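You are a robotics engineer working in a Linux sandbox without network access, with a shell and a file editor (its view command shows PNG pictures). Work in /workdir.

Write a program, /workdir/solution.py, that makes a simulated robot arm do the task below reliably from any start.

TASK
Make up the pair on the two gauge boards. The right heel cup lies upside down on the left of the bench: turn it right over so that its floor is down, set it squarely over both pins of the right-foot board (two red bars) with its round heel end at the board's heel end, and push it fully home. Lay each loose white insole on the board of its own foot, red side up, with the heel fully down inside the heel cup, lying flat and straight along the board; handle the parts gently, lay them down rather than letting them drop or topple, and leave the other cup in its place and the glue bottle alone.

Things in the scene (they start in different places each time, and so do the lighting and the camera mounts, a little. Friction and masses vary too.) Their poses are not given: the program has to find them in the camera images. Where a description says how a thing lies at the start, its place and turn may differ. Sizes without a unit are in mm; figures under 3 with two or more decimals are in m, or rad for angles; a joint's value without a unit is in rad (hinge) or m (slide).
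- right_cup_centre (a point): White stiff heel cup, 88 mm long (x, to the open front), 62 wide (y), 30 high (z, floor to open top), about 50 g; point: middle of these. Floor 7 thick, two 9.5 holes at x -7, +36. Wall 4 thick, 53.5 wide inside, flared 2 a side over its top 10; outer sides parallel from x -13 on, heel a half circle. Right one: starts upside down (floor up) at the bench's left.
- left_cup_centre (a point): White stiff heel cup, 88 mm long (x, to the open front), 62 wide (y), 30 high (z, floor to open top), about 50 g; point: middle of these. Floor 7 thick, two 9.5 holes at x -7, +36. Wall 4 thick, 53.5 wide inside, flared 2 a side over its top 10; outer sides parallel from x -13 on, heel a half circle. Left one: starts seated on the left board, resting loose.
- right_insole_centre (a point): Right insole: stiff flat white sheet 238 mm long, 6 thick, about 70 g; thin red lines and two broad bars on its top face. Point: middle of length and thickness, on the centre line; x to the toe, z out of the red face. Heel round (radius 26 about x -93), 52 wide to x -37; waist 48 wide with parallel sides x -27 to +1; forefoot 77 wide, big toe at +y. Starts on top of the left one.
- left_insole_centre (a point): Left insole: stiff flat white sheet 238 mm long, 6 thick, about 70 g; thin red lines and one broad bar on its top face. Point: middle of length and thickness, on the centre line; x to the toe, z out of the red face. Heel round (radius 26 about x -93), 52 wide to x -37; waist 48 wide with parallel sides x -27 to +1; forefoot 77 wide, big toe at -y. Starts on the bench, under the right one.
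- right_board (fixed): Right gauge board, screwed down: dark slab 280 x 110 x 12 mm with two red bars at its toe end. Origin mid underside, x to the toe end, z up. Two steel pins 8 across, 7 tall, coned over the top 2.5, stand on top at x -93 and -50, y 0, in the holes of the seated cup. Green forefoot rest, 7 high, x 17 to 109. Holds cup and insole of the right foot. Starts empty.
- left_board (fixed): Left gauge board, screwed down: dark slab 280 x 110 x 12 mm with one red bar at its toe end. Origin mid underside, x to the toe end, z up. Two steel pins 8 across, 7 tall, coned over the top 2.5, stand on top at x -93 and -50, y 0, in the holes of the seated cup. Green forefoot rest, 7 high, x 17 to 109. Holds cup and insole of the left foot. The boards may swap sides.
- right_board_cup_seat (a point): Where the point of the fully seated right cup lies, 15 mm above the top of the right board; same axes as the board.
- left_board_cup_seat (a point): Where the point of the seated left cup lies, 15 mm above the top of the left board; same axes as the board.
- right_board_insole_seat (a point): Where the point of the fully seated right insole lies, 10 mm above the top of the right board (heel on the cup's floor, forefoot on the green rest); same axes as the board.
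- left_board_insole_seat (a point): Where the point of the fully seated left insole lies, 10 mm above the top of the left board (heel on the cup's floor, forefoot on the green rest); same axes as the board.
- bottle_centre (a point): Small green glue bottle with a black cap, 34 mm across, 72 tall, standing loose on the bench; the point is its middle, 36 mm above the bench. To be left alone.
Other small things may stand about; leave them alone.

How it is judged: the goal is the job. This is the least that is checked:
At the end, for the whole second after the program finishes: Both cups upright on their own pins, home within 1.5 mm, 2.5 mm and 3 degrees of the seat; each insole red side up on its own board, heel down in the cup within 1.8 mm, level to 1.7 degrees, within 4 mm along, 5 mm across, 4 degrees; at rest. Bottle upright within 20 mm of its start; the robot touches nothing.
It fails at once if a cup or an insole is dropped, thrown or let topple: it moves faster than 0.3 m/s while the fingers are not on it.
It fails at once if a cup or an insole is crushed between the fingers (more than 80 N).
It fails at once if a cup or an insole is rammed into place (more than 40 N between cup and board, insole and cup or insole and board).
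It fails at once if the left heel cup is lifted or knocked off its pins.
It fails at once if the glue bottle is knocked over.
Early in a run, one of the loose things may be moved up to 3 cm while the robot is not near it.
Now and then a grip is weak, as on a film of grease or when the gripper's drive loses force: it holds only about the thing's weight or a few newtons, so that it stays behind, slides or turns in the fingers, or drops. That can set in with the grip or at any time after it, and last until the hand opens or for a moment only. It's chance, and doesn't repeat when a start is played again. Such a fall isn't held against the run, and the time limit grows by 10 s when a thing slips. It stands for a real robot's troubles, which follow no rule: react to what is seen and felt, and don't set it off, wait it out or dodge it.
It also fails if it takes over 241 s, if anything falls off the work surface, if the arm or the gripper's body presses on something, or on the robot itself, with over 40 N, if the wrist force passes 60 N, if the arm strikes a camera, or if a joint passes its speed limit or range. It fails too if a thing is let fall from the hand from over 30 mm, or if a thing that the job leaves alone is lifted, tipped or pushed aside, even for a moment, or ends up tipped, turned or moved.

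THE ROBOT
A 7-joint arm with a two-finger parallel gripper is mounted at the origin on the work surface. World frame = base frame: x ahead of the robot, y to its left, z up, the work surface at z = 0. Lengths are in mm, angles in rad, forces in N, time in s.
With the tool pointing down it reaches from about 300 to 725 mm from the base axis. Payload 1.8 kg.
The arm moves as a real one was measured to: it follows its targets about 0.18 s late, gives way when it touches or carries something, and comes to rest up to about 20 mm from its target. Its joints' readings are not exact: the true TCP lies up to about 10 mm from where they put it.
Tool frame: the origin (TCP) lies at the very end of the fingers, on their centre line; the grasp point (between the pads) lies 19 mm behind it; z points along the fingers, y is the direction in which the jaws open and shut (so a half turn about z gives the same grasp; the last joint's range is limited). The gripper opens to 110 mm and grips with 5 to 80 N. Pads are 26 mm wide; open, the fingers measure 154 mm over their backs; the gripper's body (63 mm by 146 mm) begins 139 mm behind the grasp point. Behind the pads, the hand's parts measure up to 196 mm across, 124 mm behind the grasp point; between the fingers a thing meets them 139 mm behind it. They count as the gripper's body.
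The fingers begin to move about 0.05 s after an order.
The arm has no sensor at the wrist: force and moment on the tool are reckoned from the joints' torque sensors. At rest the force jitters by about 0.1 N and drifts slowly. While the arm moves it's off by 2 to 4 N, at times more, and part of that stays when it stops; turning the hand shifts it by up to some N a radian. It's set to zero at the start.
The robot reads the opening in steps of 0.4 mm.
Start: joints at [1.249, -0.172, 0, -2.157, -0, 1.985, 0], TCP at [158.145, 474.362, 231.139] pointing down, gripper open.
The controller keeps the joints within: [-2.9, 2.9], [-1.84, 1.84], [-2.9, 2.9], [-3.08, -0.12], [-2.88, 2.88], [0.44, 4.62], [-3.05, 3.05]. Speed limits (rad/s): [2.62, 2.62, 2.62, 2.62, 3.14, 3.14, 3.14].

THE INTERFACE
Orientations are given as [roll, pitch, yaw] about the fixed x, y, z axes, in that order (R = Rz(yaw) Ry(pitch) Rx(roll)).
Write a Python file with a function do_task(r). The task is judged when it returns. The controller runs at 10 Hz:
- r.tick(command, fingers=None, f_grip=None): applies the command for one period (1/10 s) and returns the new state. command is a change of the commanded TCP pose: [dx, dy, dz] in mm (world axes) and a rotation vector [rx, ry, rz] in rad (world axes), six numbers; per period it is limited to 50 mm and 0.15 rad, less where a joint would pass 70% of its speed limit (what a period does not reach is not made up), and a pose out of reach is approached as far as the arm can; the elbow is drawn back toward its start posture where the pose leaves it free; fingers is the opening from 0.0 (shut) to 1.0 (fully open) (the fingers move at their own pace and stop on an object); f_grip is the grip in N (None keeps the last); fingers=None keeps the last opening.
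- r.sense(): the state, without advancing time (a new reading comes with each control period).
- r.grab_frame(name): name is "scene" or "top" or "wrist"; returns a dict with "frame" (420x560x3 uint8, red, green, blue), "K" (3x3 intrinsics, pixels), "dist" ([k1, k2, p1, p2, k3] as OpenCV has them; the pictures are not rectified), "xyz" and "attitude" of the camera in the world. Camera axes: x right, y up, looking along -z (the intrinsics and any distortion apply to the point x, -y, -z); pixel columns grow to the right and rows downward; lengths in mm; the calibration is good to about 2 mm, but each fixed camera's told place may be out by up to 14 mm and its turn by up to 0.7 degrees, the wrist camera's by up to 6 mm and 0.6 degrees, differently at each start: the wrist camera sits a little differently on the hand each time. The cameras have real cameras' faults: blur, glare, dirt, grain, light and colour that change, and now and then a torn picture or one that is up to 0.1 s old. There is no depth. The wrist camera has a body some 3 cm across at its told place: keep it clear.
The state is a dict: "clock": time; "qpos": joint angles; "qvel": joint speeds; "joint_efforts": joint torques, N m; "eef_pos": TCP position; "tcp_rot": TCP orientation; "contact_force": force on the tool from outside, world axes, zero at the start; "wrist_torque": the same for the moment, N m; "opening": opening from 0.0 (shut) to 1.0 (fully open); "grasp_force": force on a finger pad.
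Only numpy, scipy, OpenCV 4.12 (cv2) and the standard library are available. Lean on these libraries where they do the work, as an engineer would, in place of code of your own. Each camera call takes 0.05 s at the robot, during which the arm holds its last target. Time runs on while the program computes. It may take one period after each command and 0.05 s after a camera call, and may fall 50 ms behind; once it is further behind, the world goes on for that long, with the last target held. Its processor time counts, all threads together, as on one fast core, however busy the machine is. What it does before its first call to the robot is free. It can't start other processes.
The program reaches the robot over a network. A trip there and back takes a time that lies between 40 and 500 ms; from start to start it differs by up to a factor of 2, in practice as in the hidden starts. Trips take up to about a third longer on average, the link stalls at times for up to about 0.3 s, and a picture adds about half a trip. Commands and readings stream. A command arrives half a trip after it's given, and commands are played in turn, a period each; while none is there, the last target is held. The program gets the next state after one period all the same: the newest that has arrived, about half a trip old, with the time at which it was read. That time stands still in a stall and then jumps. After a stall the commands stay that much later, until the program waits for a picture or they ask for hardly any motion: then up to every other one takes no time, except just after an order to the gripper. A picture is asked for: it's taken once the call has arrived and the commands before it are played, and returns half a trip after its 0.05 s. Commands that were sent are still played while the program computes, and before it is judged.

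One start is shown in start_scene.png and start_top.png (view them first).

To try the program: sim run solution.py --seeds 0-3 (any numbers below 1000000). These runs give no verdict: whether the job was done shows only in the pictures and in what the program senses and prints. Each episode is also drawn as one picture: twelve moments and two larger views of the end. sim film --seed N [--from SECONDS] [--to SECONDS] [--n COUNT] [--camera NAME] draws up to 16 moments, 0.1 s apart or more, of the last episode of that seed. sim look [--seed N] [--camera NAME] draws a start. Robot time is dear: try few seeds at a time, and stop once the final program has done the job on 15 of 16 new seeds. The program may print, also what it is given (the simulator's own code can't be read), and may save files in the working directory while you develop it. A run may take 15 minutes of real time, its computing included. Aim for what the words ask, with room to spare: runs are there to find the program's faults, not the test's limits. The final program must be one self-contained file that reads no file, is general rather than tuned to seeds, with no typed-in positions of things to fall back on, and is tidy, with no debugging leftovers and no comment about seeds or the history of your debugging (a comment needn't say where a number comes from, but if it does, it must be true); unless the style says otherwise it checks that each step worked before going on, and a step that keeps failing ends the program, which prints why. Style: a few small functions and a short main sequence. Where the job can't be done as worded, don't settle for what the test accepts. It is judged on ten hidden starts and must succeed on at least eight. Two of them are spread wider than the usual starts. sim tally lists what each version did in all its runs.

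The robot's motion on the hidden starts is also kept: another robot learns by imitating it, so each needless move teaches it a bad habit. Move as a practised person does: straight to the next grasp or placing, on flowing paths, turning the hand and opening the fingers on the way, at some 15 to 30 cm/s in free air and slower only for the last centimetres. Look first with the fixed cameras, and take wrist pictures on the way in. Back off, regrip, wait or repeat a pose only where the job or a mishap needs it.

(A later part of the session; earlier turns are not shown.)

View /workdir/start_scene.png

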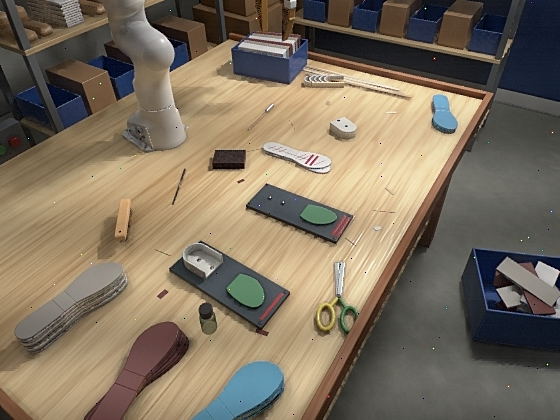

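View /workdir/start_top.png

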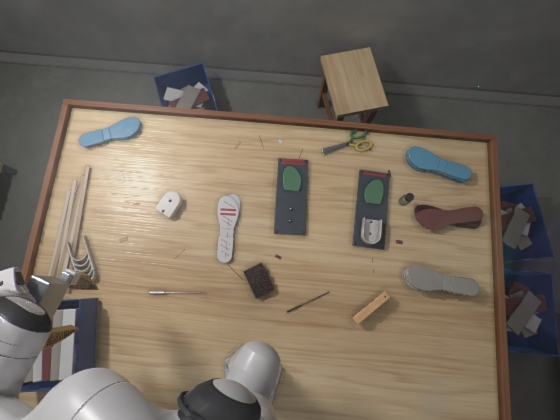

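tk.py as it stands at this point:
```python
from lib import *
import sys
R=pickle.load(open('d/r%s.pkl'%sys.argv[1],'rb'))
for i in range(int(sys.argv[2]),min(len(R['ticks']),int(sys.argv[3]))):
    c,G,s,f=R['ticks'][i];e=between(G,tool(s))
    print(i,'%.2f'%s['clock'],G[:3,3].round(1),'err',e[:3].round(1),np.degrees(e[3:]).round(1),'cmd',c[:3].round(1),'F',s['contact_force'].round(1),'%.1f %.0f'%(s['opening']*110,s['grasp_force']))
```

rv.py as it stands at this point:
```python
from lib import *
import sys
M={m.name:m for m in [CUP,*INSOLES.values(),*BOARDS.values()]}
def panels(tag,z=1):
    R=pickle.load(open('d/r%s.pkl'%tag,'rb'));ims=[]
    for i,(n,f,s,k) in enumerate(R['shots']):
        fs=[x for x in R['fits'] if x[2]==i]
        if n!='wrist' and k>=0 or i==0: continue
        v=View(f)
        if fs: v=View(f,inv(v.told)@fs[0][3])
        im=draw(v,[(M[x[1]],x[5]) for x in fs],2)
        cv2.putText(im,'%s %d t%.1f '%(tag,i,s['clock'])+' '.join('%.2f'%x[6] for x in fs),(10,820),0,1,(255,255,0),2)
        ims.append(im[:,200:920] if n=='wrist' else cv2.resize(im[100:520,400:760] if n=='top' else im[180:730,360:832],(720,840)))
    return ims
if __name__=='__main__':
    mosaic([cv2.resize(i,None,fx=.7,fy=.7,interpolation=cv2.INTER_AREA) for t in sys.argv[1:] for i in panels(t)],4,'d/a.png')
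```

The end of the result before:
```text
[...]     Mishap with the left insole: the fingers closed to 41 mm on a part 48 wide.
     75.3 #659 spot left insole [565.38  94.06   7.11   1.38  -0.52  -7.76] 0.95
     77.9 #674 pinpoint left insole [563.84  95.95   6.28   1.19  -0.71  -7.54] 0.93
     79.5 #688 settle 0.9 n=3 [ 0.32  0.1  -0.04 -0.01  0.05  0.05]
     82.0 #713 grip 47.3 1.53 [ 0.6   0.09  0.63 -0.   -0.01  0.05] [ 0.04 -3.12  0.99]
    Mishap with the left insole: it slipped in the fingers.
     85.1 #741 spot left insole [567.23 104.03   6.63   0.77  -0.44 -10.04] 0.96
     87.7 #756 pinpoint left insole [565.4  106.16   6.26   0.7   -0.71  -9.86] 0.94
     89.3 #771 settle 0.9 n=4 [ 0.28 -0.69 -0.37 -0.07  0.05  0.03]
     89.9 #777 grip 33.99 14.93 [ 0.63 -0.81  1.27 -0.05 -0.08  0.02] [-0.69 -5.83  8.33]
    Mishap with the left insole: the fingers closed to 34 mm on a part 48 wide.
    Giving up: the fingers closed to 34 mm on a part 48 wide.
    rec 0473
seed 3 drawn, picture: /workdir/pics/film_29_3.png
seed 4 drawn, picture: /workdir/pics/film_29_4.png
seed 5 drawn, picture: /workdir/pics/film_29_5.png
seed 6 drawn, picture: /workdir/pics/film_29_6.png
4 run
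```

```bash
cd /workdir; python3 tk.py 8553 206 242; python3 tk.py 0473 470 480; python3 tk.py 0473 686 722;  python3 tk.py 0473 768 780; python3 tk.py 3290 166 211 | cut -c1-20,85-
```

```bash
cd /workdir; sim film --seed 6 --from 88.9 --to 90.5 --n 8 --camera wrist; python3 rv.py 8643
```

View /workdir/d/a.png

```text
206 23.59 [ 450.9 -219.    59.1] err [ 0.8 -1.5  0.1] [-0.2 -0.2  0.1] cmd [ 2.9 -3.3  2.8] F [ 0.7  3.  -1. ] 59.6 35
207 23.70 [ 451.  -219.3   58.8] err [ 1.1 -0.9  1. ] [-0.1 -0.3  0.1] cmd [ 0.8 -1.6 -2.8] F [-0.2  2.7 -1.4] 59.6 35
208 23.79 [ 451.7 -220.4   56.9] err [0.9 0.6 3.3] [ 0.  -0.3  0.1] cmd [ 2.2 -2.  -3.8] F [ 0.3  2.7 -1.5] 59.6 35
209 23.89 [ 452.9 -222.5   53.7] err [-0.3  2.8  6. ] [ 0.2 -0.2 -0.1] cmd [ 2.3 -2.2 -3.9] F [-0.2  3.5 -0.4] 59.6 35
210 23.99 [ 454.2 -224.8   50. ] err [-1.7  3.9  7.2] [ 0.3 -0.1 -0.1] cmd [ 1.3 -1.6 -2.8] F [-0.5  4.1 -0.6] 59.6 35
211 24.10 [ 455.2 -226.6   47.2] err [-1.9  3.2  6.2] [ 0.3 -0.2 -0. ] cmd [ 0.  -0.5 -0.9] F [ 0.3  2.9 -1. ] 59.6 35
212 24.19 [ 455.7 -227.4   46. ] err [-1.2  2.2  4.3] [ 0.3 -0.3  0. ] cmd [-6.3 -7.6 -4.4] F [ 0.5  3.1 -0.5] 59.6 35
213 24.27 [ 455.7 -227.5   45.9] err [-0.2  1.9  2.3] [ 0.4 -0.4  0.1] cmd [-2.1  2.2 -3.4] F [ 1.1  3.  -0.7] 59.6 35
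214 24.40 [ 455.7 -227.5   45.9] err [-0.   2.   0.4] [ 0.5 -0.3  0.1] cmd [0.2 1.9 0.3] F [ 0.6  4.1 -1.1] 59.6 35
215 24.49 [ 455.7 -227.5   45.9] err [-0.4  1.5 -0.1] [ 0.3 -0.2  0.1] cmd [ 1.  -1.3  1.3] F [ 0.7  3.9 -1.9] 59.6 35
216 24.60 [ 455.7 -227.5   45.9] err [-1.3 -0.5 -0.5] [-0.   0.   0.1] cmd [ 0.3 -1.6  0.9] F [ 0.8  4.1 -1.3] 59.6 35
217 24.69 [ 455.7 -227.5   45.9] err [-1.9 -2.2 -0.7] [-0.3  0.2  0.1] cmd [5.6 7.1 4.5] F [ 1.5  4.5 -0.7] 59.6 35
218 24.80 [ 455.7 -227.5   45.9] err [-2.4 -3.1 -1. ] [-0.5  0.4  0.1] cmd [-0.1  0.1 -0.1] F [ 1.4  4.1 -1.3] 59.6 35
219 24.88 [ 455.7 -227.5   45.9] err [-2.2 -2.9 -1. ] [-0.5  0.4  0.1] cmd [0.2 0.4 0.1] F [ 0.9  3.9 -1.7] 59.6 35
220 24.98 [ 455.7 -227.5   45.9] err [-0.7 -1.4 -0.2] [-0.5  0.2  0.4] cmd [ 0.2  0.5 -0. ] F [ 0.2  3.6 -1.5] 59.6 35
221 25.10 [ 455.7 -227.5   45.9] err [1.2 0.6 0.9] [-0.3 -0.1  0.8] cmd [-3.8 -5.1 -3.1] F [ 0.8  3.1 -1.7] 59.6 35
222 25.18 [ 455.7 -227.5   45.9] err [2.1 1.5 1.5] [-0.2 -0.3  0.9] cmd [-2.1 -2.3 -1.7] F [ 1.3  3.7 -2. ] 59.6 35
223 25.30 [ 455.7 -227.5   45.9] err [2.2 1.7 1.6] [ 0.1 -0.3  0.6] cmd [-0.4  0.4 -0.1] F [ 0.3  3.3 -2.1] 59.6 35
224 25.39 [ 455.7 -227.5   45.9] err [1.8 1.2 1.4] [ 0.2 -0.3  0.1] cmd [-1.6 -1.3 -0.7] F [ 0.3  3.  -1.7] 59.6 35
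225 25.50 [ 455.7 -227.5   45.9] err [ 0.7 -0.1  0.6] [ 0.2 -0.1 -0.4] cmd [6.3 6.4 2.3] F [ 1.   2.9 -2. ] 59.6 35
226 25.60 [ 455.7 -227.5   44.4] err [-0.3 -1.3  1.5] [-0.1  0.2 -0.4] cmd [ 1.4 -0.  -0.6] F [ 0.8  3.5 -1.6] 59.6 35
227 25.69 [ 455.7 -227.5   42.9] err [-0.3 -1.3  2.6] [-0.3  0.2 -0. ] cmd [ 0.2  0.2 -1.6] F [ 2.1  4.2 -1. ] 59.6 35
228 25.79 [ 455.7 -227.5   41.4] err [-0.4 -1.2  2.8] [-0.3  0.2  0.3] cmd [ 0.1  0.1 -1.6] F [ 1.6  3.7 -0.9] 59.6 35
229 25.90 [ 455.7 -227.5   39.9] err [-0.  -1.1  3. ] [-0.1  0.   0.3] cmd [ 0.1  0.1 -1.7] F [1.4 3.4 0. ] 59.6 35
230 25.98 [ 455.7 -227.5   38.4] err [ 0.4 -0.7  3.5] [ 0.1 -0.1  0.3] cmd [ 0.   0.1 -1.7] F [ 1.2  4.2 -0.4] 59.6 35
231 26.08 [ 455.7 -227.5   36.9] err [ 0.8 -0.1  3.6] [ 0.3 -0.3  0.2] cmd [-0.  -0.  -1.7] F [ 1.4  4.3 -0.4] 59.6 35
232 26.20 [ 455.7 -227.5   35.4] err [1.1 0.5 3.4] [ 0.4 -0.3  0.2] cmd [-0.1 -0.1 -1.6] F [ 1.5  3.6 -0.8] 59.6 35
233 26.30 [ 455.7 -227.5   33.9] err [0.7 0.  3.3] [ 0.4 -0.3  0.1] cmd [-0.1 -0.2 -1.7] F [ 1.2  3.9 -2.1] 59.6 35
234 26.40 [ 455.7 -227.5   32.4] err [0.3 0.2 2.9] [ 0.4 -0.3  0. ] cmd [-0.1 -0.1 -1.6] F [ 0.2  3.5 -2. ] 59.6 35
235 26.49 [ 455.7 -227.5   30.9] err [0.3 0.5 3. ] [ 0.4 -0.2  0. ] cmd [ 0.  -0.1 -1.7] F [-0.2  3.7 -1.6] 59.6 35
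236 26.60 [ 455.7 -227.5   29.4] err [0.8 0.2 3.6] [ 0.2 -0.3  0. ] cmd [-0.  -0.2 -1.7] F [-14.    8.9  18.3] 59.6 35
237 26.70 [ 455.7 -227.5   33. ] err [ 1.1  0.2 -0.2] [-0.  -0.4  0. ] cmd [-9.3  6.7 -1.7] F [-19.   11.1  25.4] 59.6 35
238 26.80 [ 455.7 -227.5   32.7] err [ 1.3  0.1 -0.3] [-0.2 -0.5 -0. ] cmd [-5.7  3.5 -5.4] F [-24.2  13.5  34.4] 59.6 35
239 26.90 [ 455.7 -227.5   32.5] err [1.3 0.3 0. ] [-0.3 -0.6 -0. ] cmd [-5.1  2.9 -4.9] F [-12.8   7.9  19.2] 59.6 35
240 26.98 [ 455.7 -227.5   32.5] err [1.1 0.3 0. ] [-0.3 -0.6 -0. ] cmd [-0.1  0.2 -0.1] F [-5.2  5.7 10.2] 59.6 35
241 27.10 [ 455.7 -227.5   32.6] err [ 1.   0.4 -0.1] [-0.3 -0.5 -0. ] cmd [-0.1  0.1 -0.1] F [-3.7  4.9 11.3] 59.6 35
470 52.86 [551.3  99.6   5.6] err [ 0.3 -0.6  0.6] [-0.1 -0.  -0. ] cmd [ 0.2  0.1 -0. ] F [ 0.9 -2.3 -0.3] 65.9 0
471 52.96 [551.3  99.6   5.6] err [ 0.  -0.4  0.5] [-0.1  0.  -0.1] cmd [-1.5 -0.5  3.1] F [ 0.7 -2.  -0.3] 65.9 0
472 53.06 [551.3  99.6   5.6] err [-0.1 -0.2  0.4] [-0.1  0.  -0.1] cmd [-0.7 -0.2  1.5] F [ 0.9 -1.9 -0.5] 65.9 0
473 53.13 [551.3  99.6   5.6] err [-0.2 -0.2  0.3] [-0.   0.  -0.1] cmd [-0.3 -0.1  0.8] F [ 0.8 -1.7 -0.7] 65.9 0
474 53.26 [551.3  99.6   5.6] err [-0.3 -0.1  0.3] [-0.   0.1 -0.1] cmd [-0.1 -0.   0.4] F [ 1.1 -2.  -0.5] 61.0 0
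475 53.37 [551.3  99.6   5.6] err [-0.3 -0.1  0.2] [-0.   0.1 -0.2] cmd [-0.  -0.   0.2] F [ 1.2 -1.9 -0.2] 53.6 0
476 53.46 [551.3  99.6   5.6] err [-0.3 -0.1  0.2] [-0.   0.1 -0.2] cmd [-0.  -0.   0.1] F [ 1.  -1.7 -0.1] 47.3 2
477 53.55 [551.3  99.6   5.6] err [-0.3 -0.1  0.2] [-0.1  0.1 -0.1] cmd [0. 0. 0.] F [ 1.1 -2.   0.5] 40.3 35
478 53.66 [551.3  99.6   5.6] err [-0.3 -0.1  0.2] [-0.1  0.1 -0.1] cmd [ 0.  0. -0.] F [ 1.2 -2.   0.7] 39.9 35
479 53.76 [551.3  99.6   5.6] err [-0.3 -0.1  0.2] [-0.1  0.1 -0.1] cmd [ 2.2  0.5 -2.1] F [ 1.1 -1.9  1.1] 39.9 35
686 79.33 [551.   97.7   4.6] err [0.5 0.1 1.4] [-0.  0.  0.] cmd [-3.  -1.3  4.7] F [-0.2 -3.1  0.3] 79.9 0
687 79.46 [551.   97.7   4.6] err [ 0.3  0.1 -0. ] [-0.   0.1  0.1] cmd [-2.9 -1.1  3.7] F [ 0.  -5.1  0.9] 68.7 1
688 79.54 [551.   97.7   4.6] err [ 0.3  0.  -0. ] [-0.   0.1  0. ] cmd [ 0.8 -0.2 -0.9] F [-0.  -4.9  0.9] 66.6 0
689 79.65 [551.   97.7   4.6] err [ 0.4  0.  -0. ] [-0.  0.  0.] cmd [ 0.6  0.  -0.6] F [-0.2 -4.9  1. ] 66.2 0
690 79.75 [551.   97.7   4.6] err [0.5 0.1 0.4] [-0.  0.  0.] cmd [ 0.4  0.1 -0.4] F [ 0.1 -3.6  0.4] 60.3 0
691 79.85 [551.   97.7   4.6] err [0.6 0.1 0.6] [-0. -0.  0.] cmd [ 0.3  0.1 -0.3] F [-0.2 -3.5  0.3] 53.6 0
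692 79.96 [551.   97.7   4.6] err [0.6 0.1 0.6] [-0. -0.  0.] cmd [ 0.2  0.  -0.2] F [-0.2 -3.6  0.6] 46.6 4
693 80.06 [551.   97.7   4.6] err [0.6 0.1 0.6] [-0. -0.  0.] cmd [ 0.2  0.  -0.2] F [-0.2 -3.6  0.6] 40.6 35
694 80.15 [551.   97.7   4.6] err [0.6 0.1 0.6] [-0. -0.  0.] cmd [ 0.1  0.  -0.1] F [-0.3 -3.1  0.9] 41.7 20
695 80.26 [551.   97.7   4.6] err [0.6 0.1 0.6] [-0. -0.  0.] cmd [ 0.1  0.  -0.1] F [-0.1 -2.9  0.8] 47.3 2
696 80.36 [551.   97.7   4.6] err [0.6 0.1 0.6] [-0. -0.  0.] cmd [ 0.1  0.  -0.1] F [-0.1 -2.9  0.8] 47.3 2
697 80.43 [551.   97.7   4.6] err [0.6 0.1 0.6] [-0. -0.  0.] cmd [ 0.  0. -0.] F [-0.  -3.   0.8] 47.3 2
698 80.55 [551.   97.7   4.6] err [0.6 0.1 0.6] [-0. -0.  0.] cmd [ 0.  0. -0.] F [-0.1 -3.   1. ] 47.3 2
699 80.65 [551.   97.7   4.6] err [0.6 0.1 0.6] [-0. -0.  0.] cmd [ 0.  0. -0.] F [-0.1 -3.1  0.8] 47.3 2
700 80.75 [551.   97.7   4.6] err [0.6 0.1 0.6] [-0. -0.  0.] cmd [ 0.  0. -0.] F [ 0.  -3.1  0.8] 47.3 2
701 80.86 [551.   97.7   4.6] err [0.6 0.1 0.6] [-0. -0.  0.] cmd [ 0.  0. -0.] F [-0.1 -3.2  0.8] 47.3 2
702 80.95 [551.   97.7   4.6] err [0.6 0.1 0.6] [-0. -0.  0.] cmd [ 0.  0. -0.] F [-0.2 -3.3  0.9] 47.3 2
703 81.05 [551.   97.7   4.6] err [0.6 0.1 0.6] [-0. -0.  0.] cmd [ 0.  0. -0.] F [-0.  -3.1  0.9] 47.3 2
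704 81.16 [551.   97.7   4.6] err [0.6 0.1 0.6] [-0. -0.  0.] cmd [ 0.  0. -0.] F [-0.  -3.2  0.9] 47.3 2
705 81.26 [551.   97.7   4.6] err [0.6 0.1 0.6] [-0. -0.  0.] cmd [ 0.  0. -0.] F [-0.1 -3.2  0.8] 47.3 2
706 81.34 [551.   97.7   4.6] err [0.6 0.1 0.6] [-0. -0.  0.] cmd [ 0.  0. -0.] F [-0.1 -3.2  0.9] 47.3 2
707 81.44 [551.   97.7   4.6] err [0.6 0.1 0.6] [-0. -0.  0.] cmd [ 0.  0. -0.] F [ 0.1 -3.   0.8] 47.3 2
708 81.53 [551.   97.7   4.6] err [0.6 0.1 0.6] [-0. -0.  0.] cmd [ 0. -0. -0.] F [-0.1 -3.   0.8] 47.3 2
709 81.65 [551.   97.7   4.6] err [0.6 0.1 0.6] [-0. -0.  0.] cmd [ 0. -0. -0.] F [ 0.1 -3.2  0.9] 47.3 2
710 81.72 [551.   97.7   4.6] err [0.6 0.1 0.6] [-0. -0.  0.] cmd [ 0. -0. -0.] F [-0.  -3.   0.8] 47.3 2
711 81.86 [551.   97.7   4.6] err [0.6 0.1 0.6] [-0. -0.  0.] cmd [ 0. -0. -0.] F [ 0.  -3.2  0.9] 47.3 2
712 81.95 [551.   97.7   4.6] err [0.6 0.1 0.6] [-0. -0.  0.] cmd [ 0. -0. -0.] F [ 0.  -3.1  1. ] 47.3 2
713 82.05 [551.   97.7   4.6] err [0.6 0.1 0.6] [-0. -0.  0.] cmd [-7.1 -1.2  7. ] F [ 0.1 -3.   0.8] 47.3 2
714 82.16 [551.   97.7   5.8] err [ 0.6  0.1 -0.5] [-0. -0.  0.] cmd [ 5.4  0.7 11.8] F [ 0.1 -3.1  0.7] 47.3 2
715 82.26 [551.   97.7  12.1] err [ 0.6  0.1 -6.8] [-0. -0.  0.] cmd [ 0.7 -1.2 15.2] F [ 0.1 -3.1  0.7] 47.3 2
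716 82.33 [551.   97.7  24.7] err [  0.8   0.1 -19.1] [ 0. -0.  0.] cmd [-0.5 -1.2 16.5] F [-0.1 -3.2  0. ] 47.3 2
717 82.44 [551.1  97.5  41.7] err [  1.    0.4 -32.8] [ 0.  -0.1  0. ] cmd [ 1.7 -6.2 14.9] F [ 0.6 -2.7 -1.3] 46.3 1
718 82.55 [552.7  94.9  59.3] err [ -0.1   3.3 -40.7] [ 0.1 -0.1 -0. ] cmd [  4.6 -10.8  10.4] F [ 1.  -3.8 -2. ] 7.4 0
719 82.66 [557.1  87.5  73.8] err [ -3.7  11.  -38.8] [ 0.2  0.  -0.2] cmd [-11.3  12.  -13.3] F [ 1.2 -1.8 -1.3] 0.7 0
720 82.76 [557.1  87.5  73.8] err [ -2.6   9.4 -20.7] [ 0.1  0.  -0.2] cmd [ 8.2 -6.2 12.1] F [ 1.3 -1.9  0.8] 0.4 0
721 82.86 [557.1  87.5  73.8] err [-0.8  4.2 -4.1] [ 0.1 -0.  -0.1] cmd [ 0.3  0.1 -0.5] F [ 1.5 -1.6  1.6] 0.4 0
768 89.07 [552.6 108.4   4.6] err [0.3 0.6 0.8] [ 0.  0. -0.] cmd [-5.2 -0.8  7.4] F [ 0.6 -3.6  0.4] 79.9 0
769 89.17 [552.6 108.4   4.6] err [ 0.2  0.1 -0.3] [-0.   0.1  0. ] cmd [-4.5 -0.7  2.3] F [ 0.1 -4.2  0.7] 68.7 0
770 89.28 [552.6 108.4   4.6] err [ 0.3 -0.7 -0.4] [-0.1  0.1  0. ] cmd [ 2.7  4.6 -1. ] F [ 0.3 -4.2  0.8] 66.2 0
771 89.37 [552.6 108.4   4.6] err [ 0.3 -0.8 -0.2] [-0.1  0.   0. ] cmd [ 0.9 -0.6 -0.9] F [ 0.5 -3.7  0.3] 66.2 0
772 89.47 [552.6 108.4   4.6] err [ 0.4 -0.8  0.5] [-0.1 -0.   0. ] cmd [ 0.6 -0.2 -0.6] F [ 0.8 -3.1  0.2] 65.9 0
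773 89.58 [552.6 108.4   4.6] err [ 0.5 -0.8  1.1] [-0.  -0.1  0. ] cmd [ 0.4 -0.1 -0.4] F [ 1.2 -2.7  0.5] 60.3 0
774 89.67 [552.6 108.4   4.6] err [ 0.6 -0.8  1.2] [-0.  -0.1  0. ] cmd [ 0.3 -0.  -0.3] F [ 1.  -2.8  0.3] 53.6 0
775 89.77 [552.6 108.4   4.6] err [ 0.6 -0.8  1.2] [-0.  -0.1  0. ] cmd [ 0.2 -0.  -0.2] F [ 1.3 -3.2  0.5] 46.6 3
776 89.88 [552.6 108.4   4.6] err [ 0.6 -0.8  1.3] [-0.  -0.1  0. ] cmd [ 0.2  0.  -0.2] F [-0.7 -5.8  8.3] 34.0 15
777 89.93 [552.6 108.4   4.6] err [ 1.5 -1.   2.6] [-0.  -0.2 -0. ] cmd [ 0.4  1.3 -4.2] F [ 0.6 -3.9  1.9] 10.5 10
778 90.08 [552.6 108.4   4.6] err [ 1.7 -1.   3.2] [-0.  -0.3 -0. ] cmd [ 2.8  0.1 -1.9] F [ 0.9 -2.9 -0.5] 0.7 8
779 90.16 [552.6 108.4   4.6] err [ 1.7 -1.   3.2] [-0.  -0.3 -0. ] cmd [ 0.2  2.1 -0.8] F [ 0.9 -2.9 -0.5] 0.4 8
166 19.60 [425.2 397 [-0.8 -2.2 -1.8] 79.9 0
167 19.68 [425.2 397 [-0.4 -2.  -1.4] 79.9 0
168 19.80 [425.2 397 [-0.6 -1.8 -1.6] 74.3 0
169 19.89 [425.2 397 [ 0.1 -1.7 -1.2] 67.6 0
170 20.00 [425.2 3970.3 -1.  -0.8] 60.3 12
171 20.08 [425.2 397] F [-0.5 -1.  -1. ] 59.6 35
172 20.19 [425.2 3970.2] F [-0.5 -1.3 -1. ] 59.6 35
173 20.29 [425.2 3976.2] F [-0.6 -1.3 -1.2] 59.6 35
174 20.40 [425.2 3971.4] F [-0.6 -1.1 -1.3] 59.6 35
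175 20.48 [425.2 397] F [-0.6 -1.5 -2.4] 59.6 35
176 20.60 [425.2 3979 12.4] F [-0.4 -2.1 -3. ] 59.6 35
177 20.68 [425.3 3964  5.5] F [-1.1 -2.1 -3. ] 59.6 35
178 20.78 [425.7 3947  2.9] F [-1.2 -2.2 -4.3] 59.6 35
179 20.89 [426.8 3900.1  -0.8] F [ 0.3 -1.5 -3.3] 59.6 35
180 20.99 [428.6 3820.6  -4.4] F [-1.1 -1.4 -3.1] 59.6 35
181 21.10 [431.3 371   1.1] F [-1.  -1.4 -2.3] 59.6 35
182 21.19 [434.9 355  -0.4] F [-0.5 -0.6 -1.7] 59.6 35
183 21.28 [439.4 336  -0.5] F [-1.2 -1.3 -1.2] 61.0 6
184 21.39 [444.8 313  -0.9] F [ 0.  -1.7 -2.3] 58.5 35
185 21.50 [450.9 2879.7  -0.7] F [ 0.4 -1.  -2.9] 58.5 35
186 21.59 [457.6 2581.3  -0.3] F [-0.8 -1.  -2.4] 58.5 35
187 21.69 [464.8 2274.    0.1] F [ 0.3 -0.4 -2.3] 58.5 35
188 21.80 [472.2 195   0.1] F [ 0.6 -0.7 -2.1] 58.5 35
189 21.89 [479.7 163   0.4] F [-0.4 -1.6 -1.9] 58.5 35
190 21.98 [487.2 131   0.7] F [ 0.4 -0.7 -2.3] 58.5 35
191 22.09 [494.3 101   0.7] F [-0.3 -1.5 -1.7] 58.5 35
192 22.19 [500.9  72   0.6] F [-0.  -1.1 -0.2] 58.5 35
193 22.30 [507.   46   0.5] F [ 0.4 -0.9  0. ] 58.5 35
194 22.40 [512.2  24  -8.1] F [-1.  -0.9 -2. ] 58.5 35
195 22.49 [516.6   5  -0.5] F [-0.2 -2.8 -0.6] 58.5 35
196 22.60 [520.2  -90.2] F [-0.6 -2.4 -0.6] 58.5 35
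197 22.68 [522.7 -200.6] F [-0.2 -1.9 -0.8] 58.5 35
198 22.79 [524.5 -285.6] F [-0.3 -0.5 -2.1] 58.5 35
199 22.89 [525.4 -327.8] F [ 0.1 -2.  -0.8] 58.5 35
200 22.99 [525.8 -336. ] F [ 0.3 -2.2 -1.1] 58.5 35
201 23.10 [525.9 -341.7] F [ 0.  -1.5 -0.9] 58.5 35
202 23.20 [525.9 -340.3] F [ 0.3 -0.4 -0.6] 58.5 35
203 23.30 [525.9 -340.8] F [ 1.1 -1.2 -1.1] 58.5 35
204 23.39 [525.9 -343.4] F [-0.2 -2.5 -1.6] 58.5 35
205 23.50 [525.9 -340.1] F [ 0.2 -1.5 -1.8] 58.5 35
206 23.60 [525.9 -340.8] F [-0.1 -1.7 -1.7] 58.5 35
207 23.70 [525.9 -345.4] F [-0.4 -0.7 -1.2] 58.5 35
208 23.77 [525.9 -341.5] F [-0.8 -0.8 -0.8] 58.5 35
209 23.89 [525.9 -343.2] F [-0.7 -0.9 -0.7] 58.5 35
210 24.00 [525.9 -341.3] F [-0.8 -0.9 -0.6] 58.5 35
```

```text
picture: /workdir/pics/part_0_6.png
```

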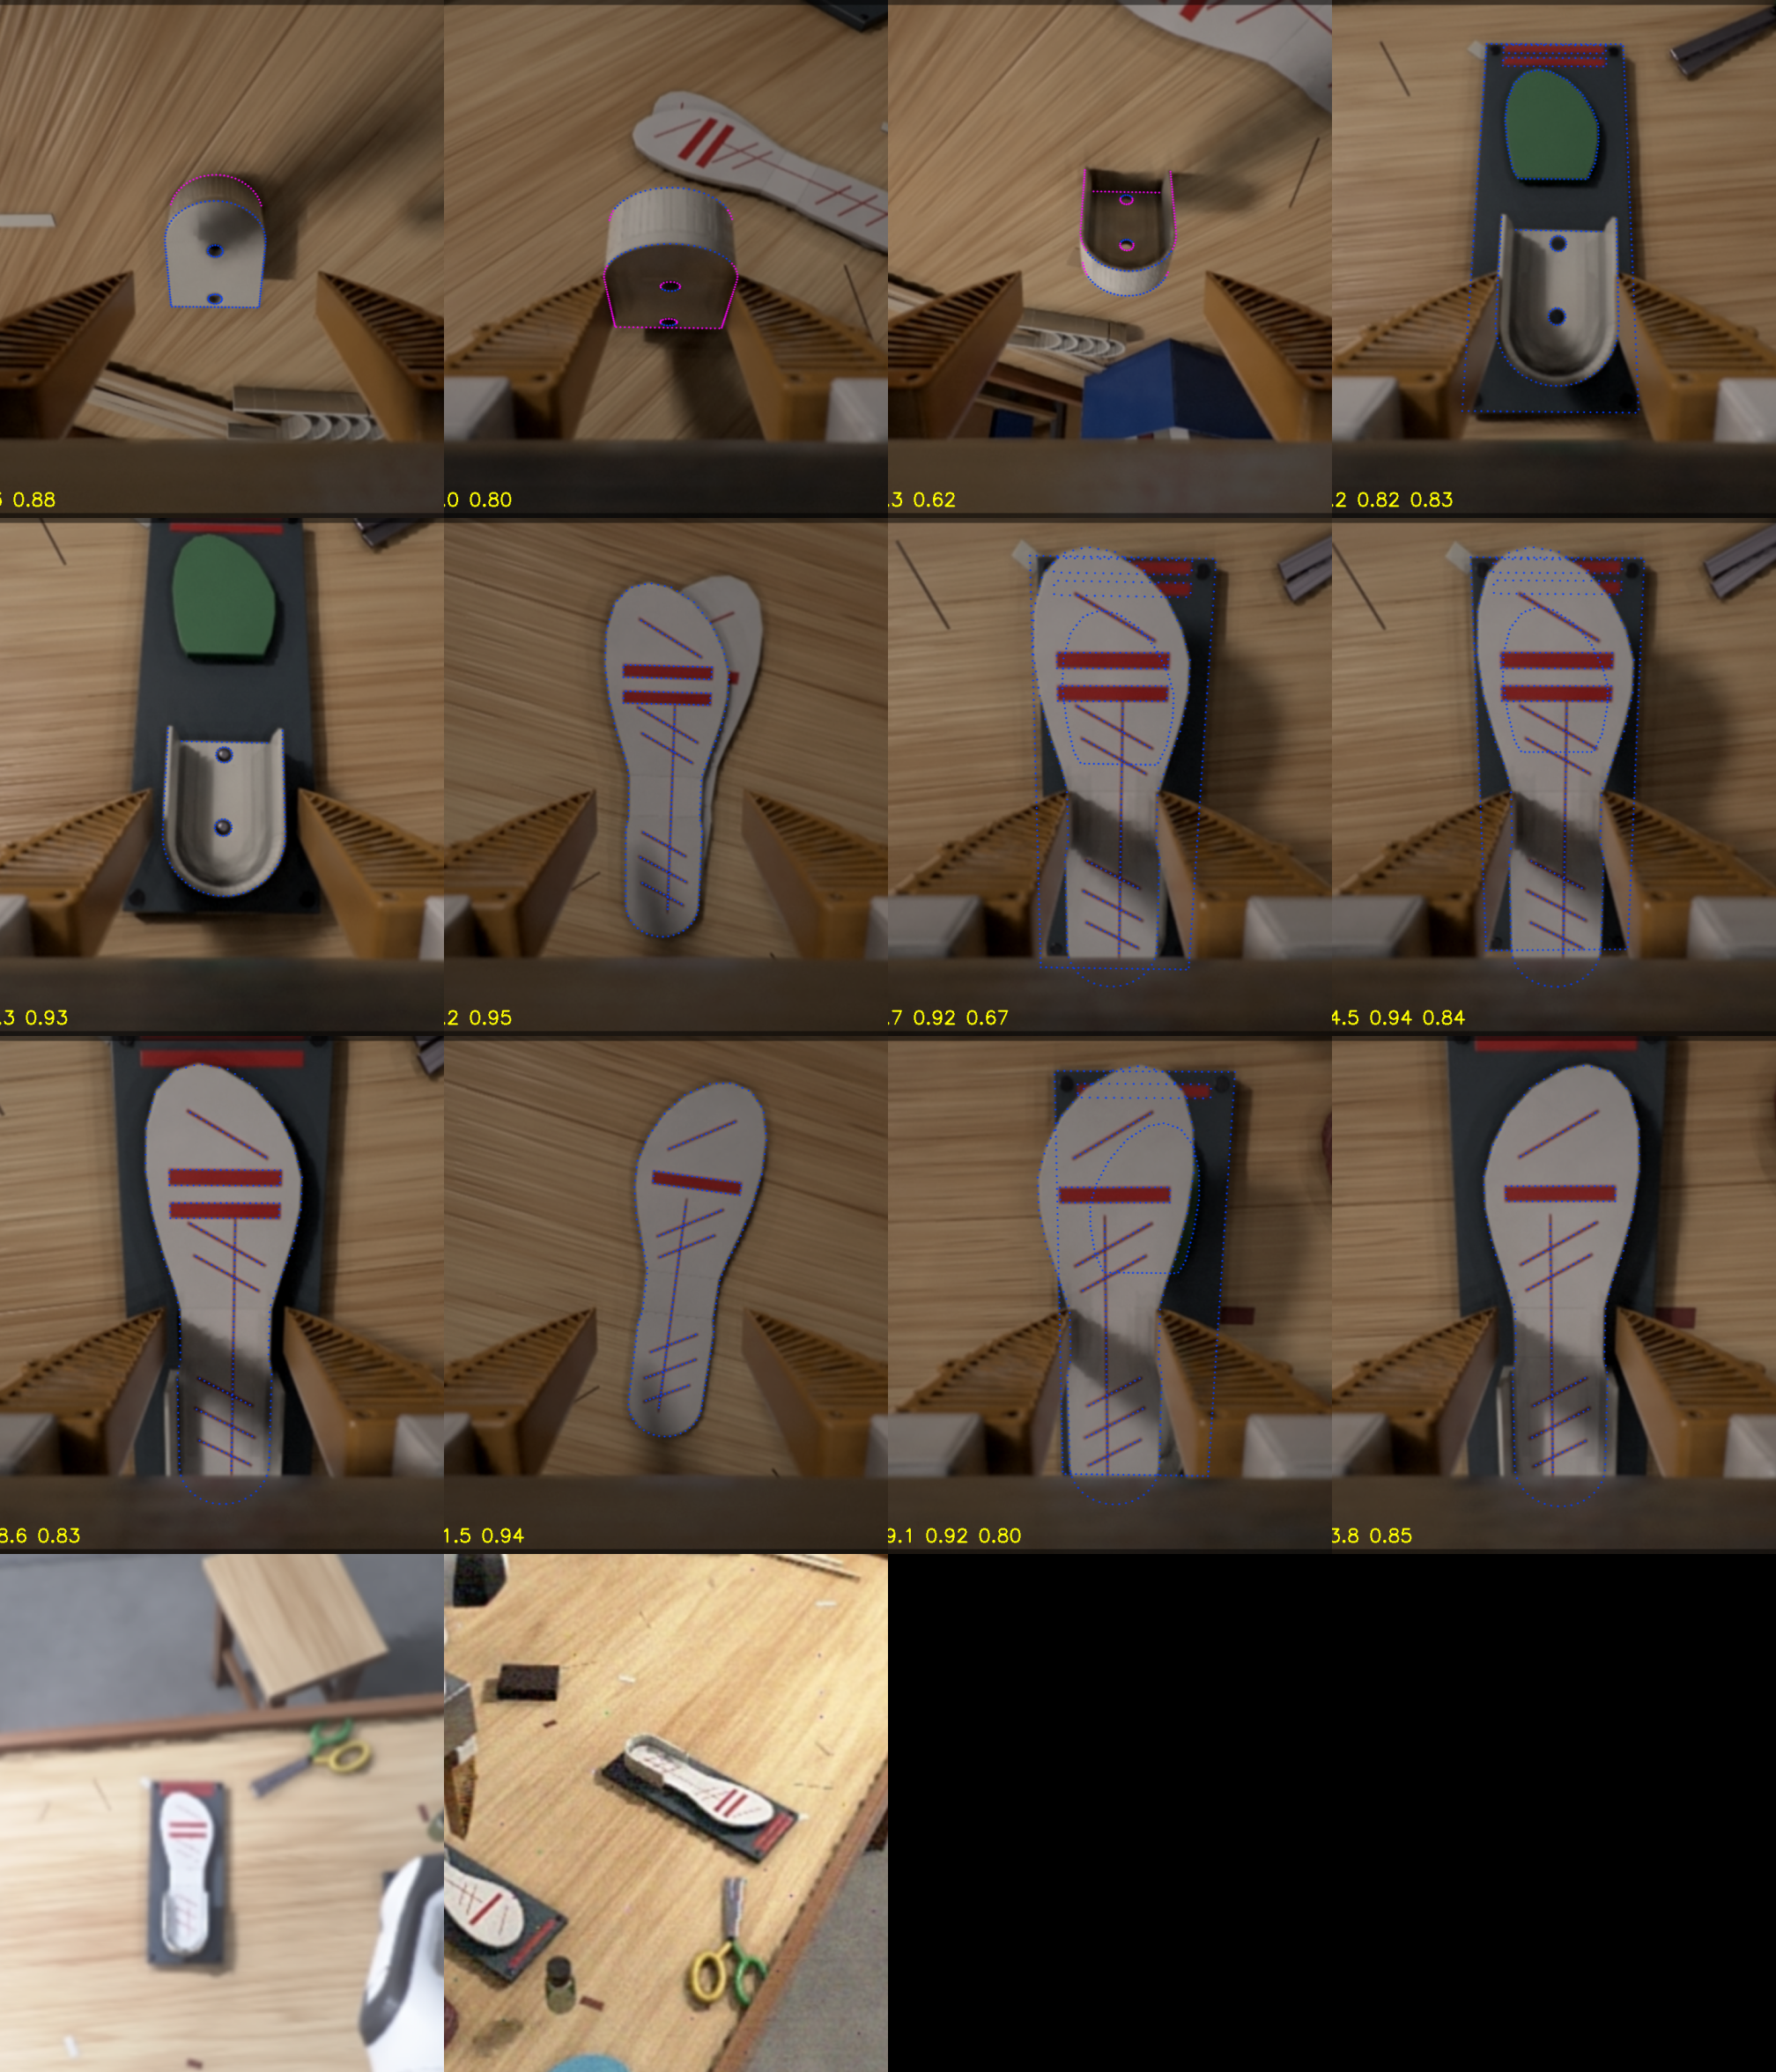

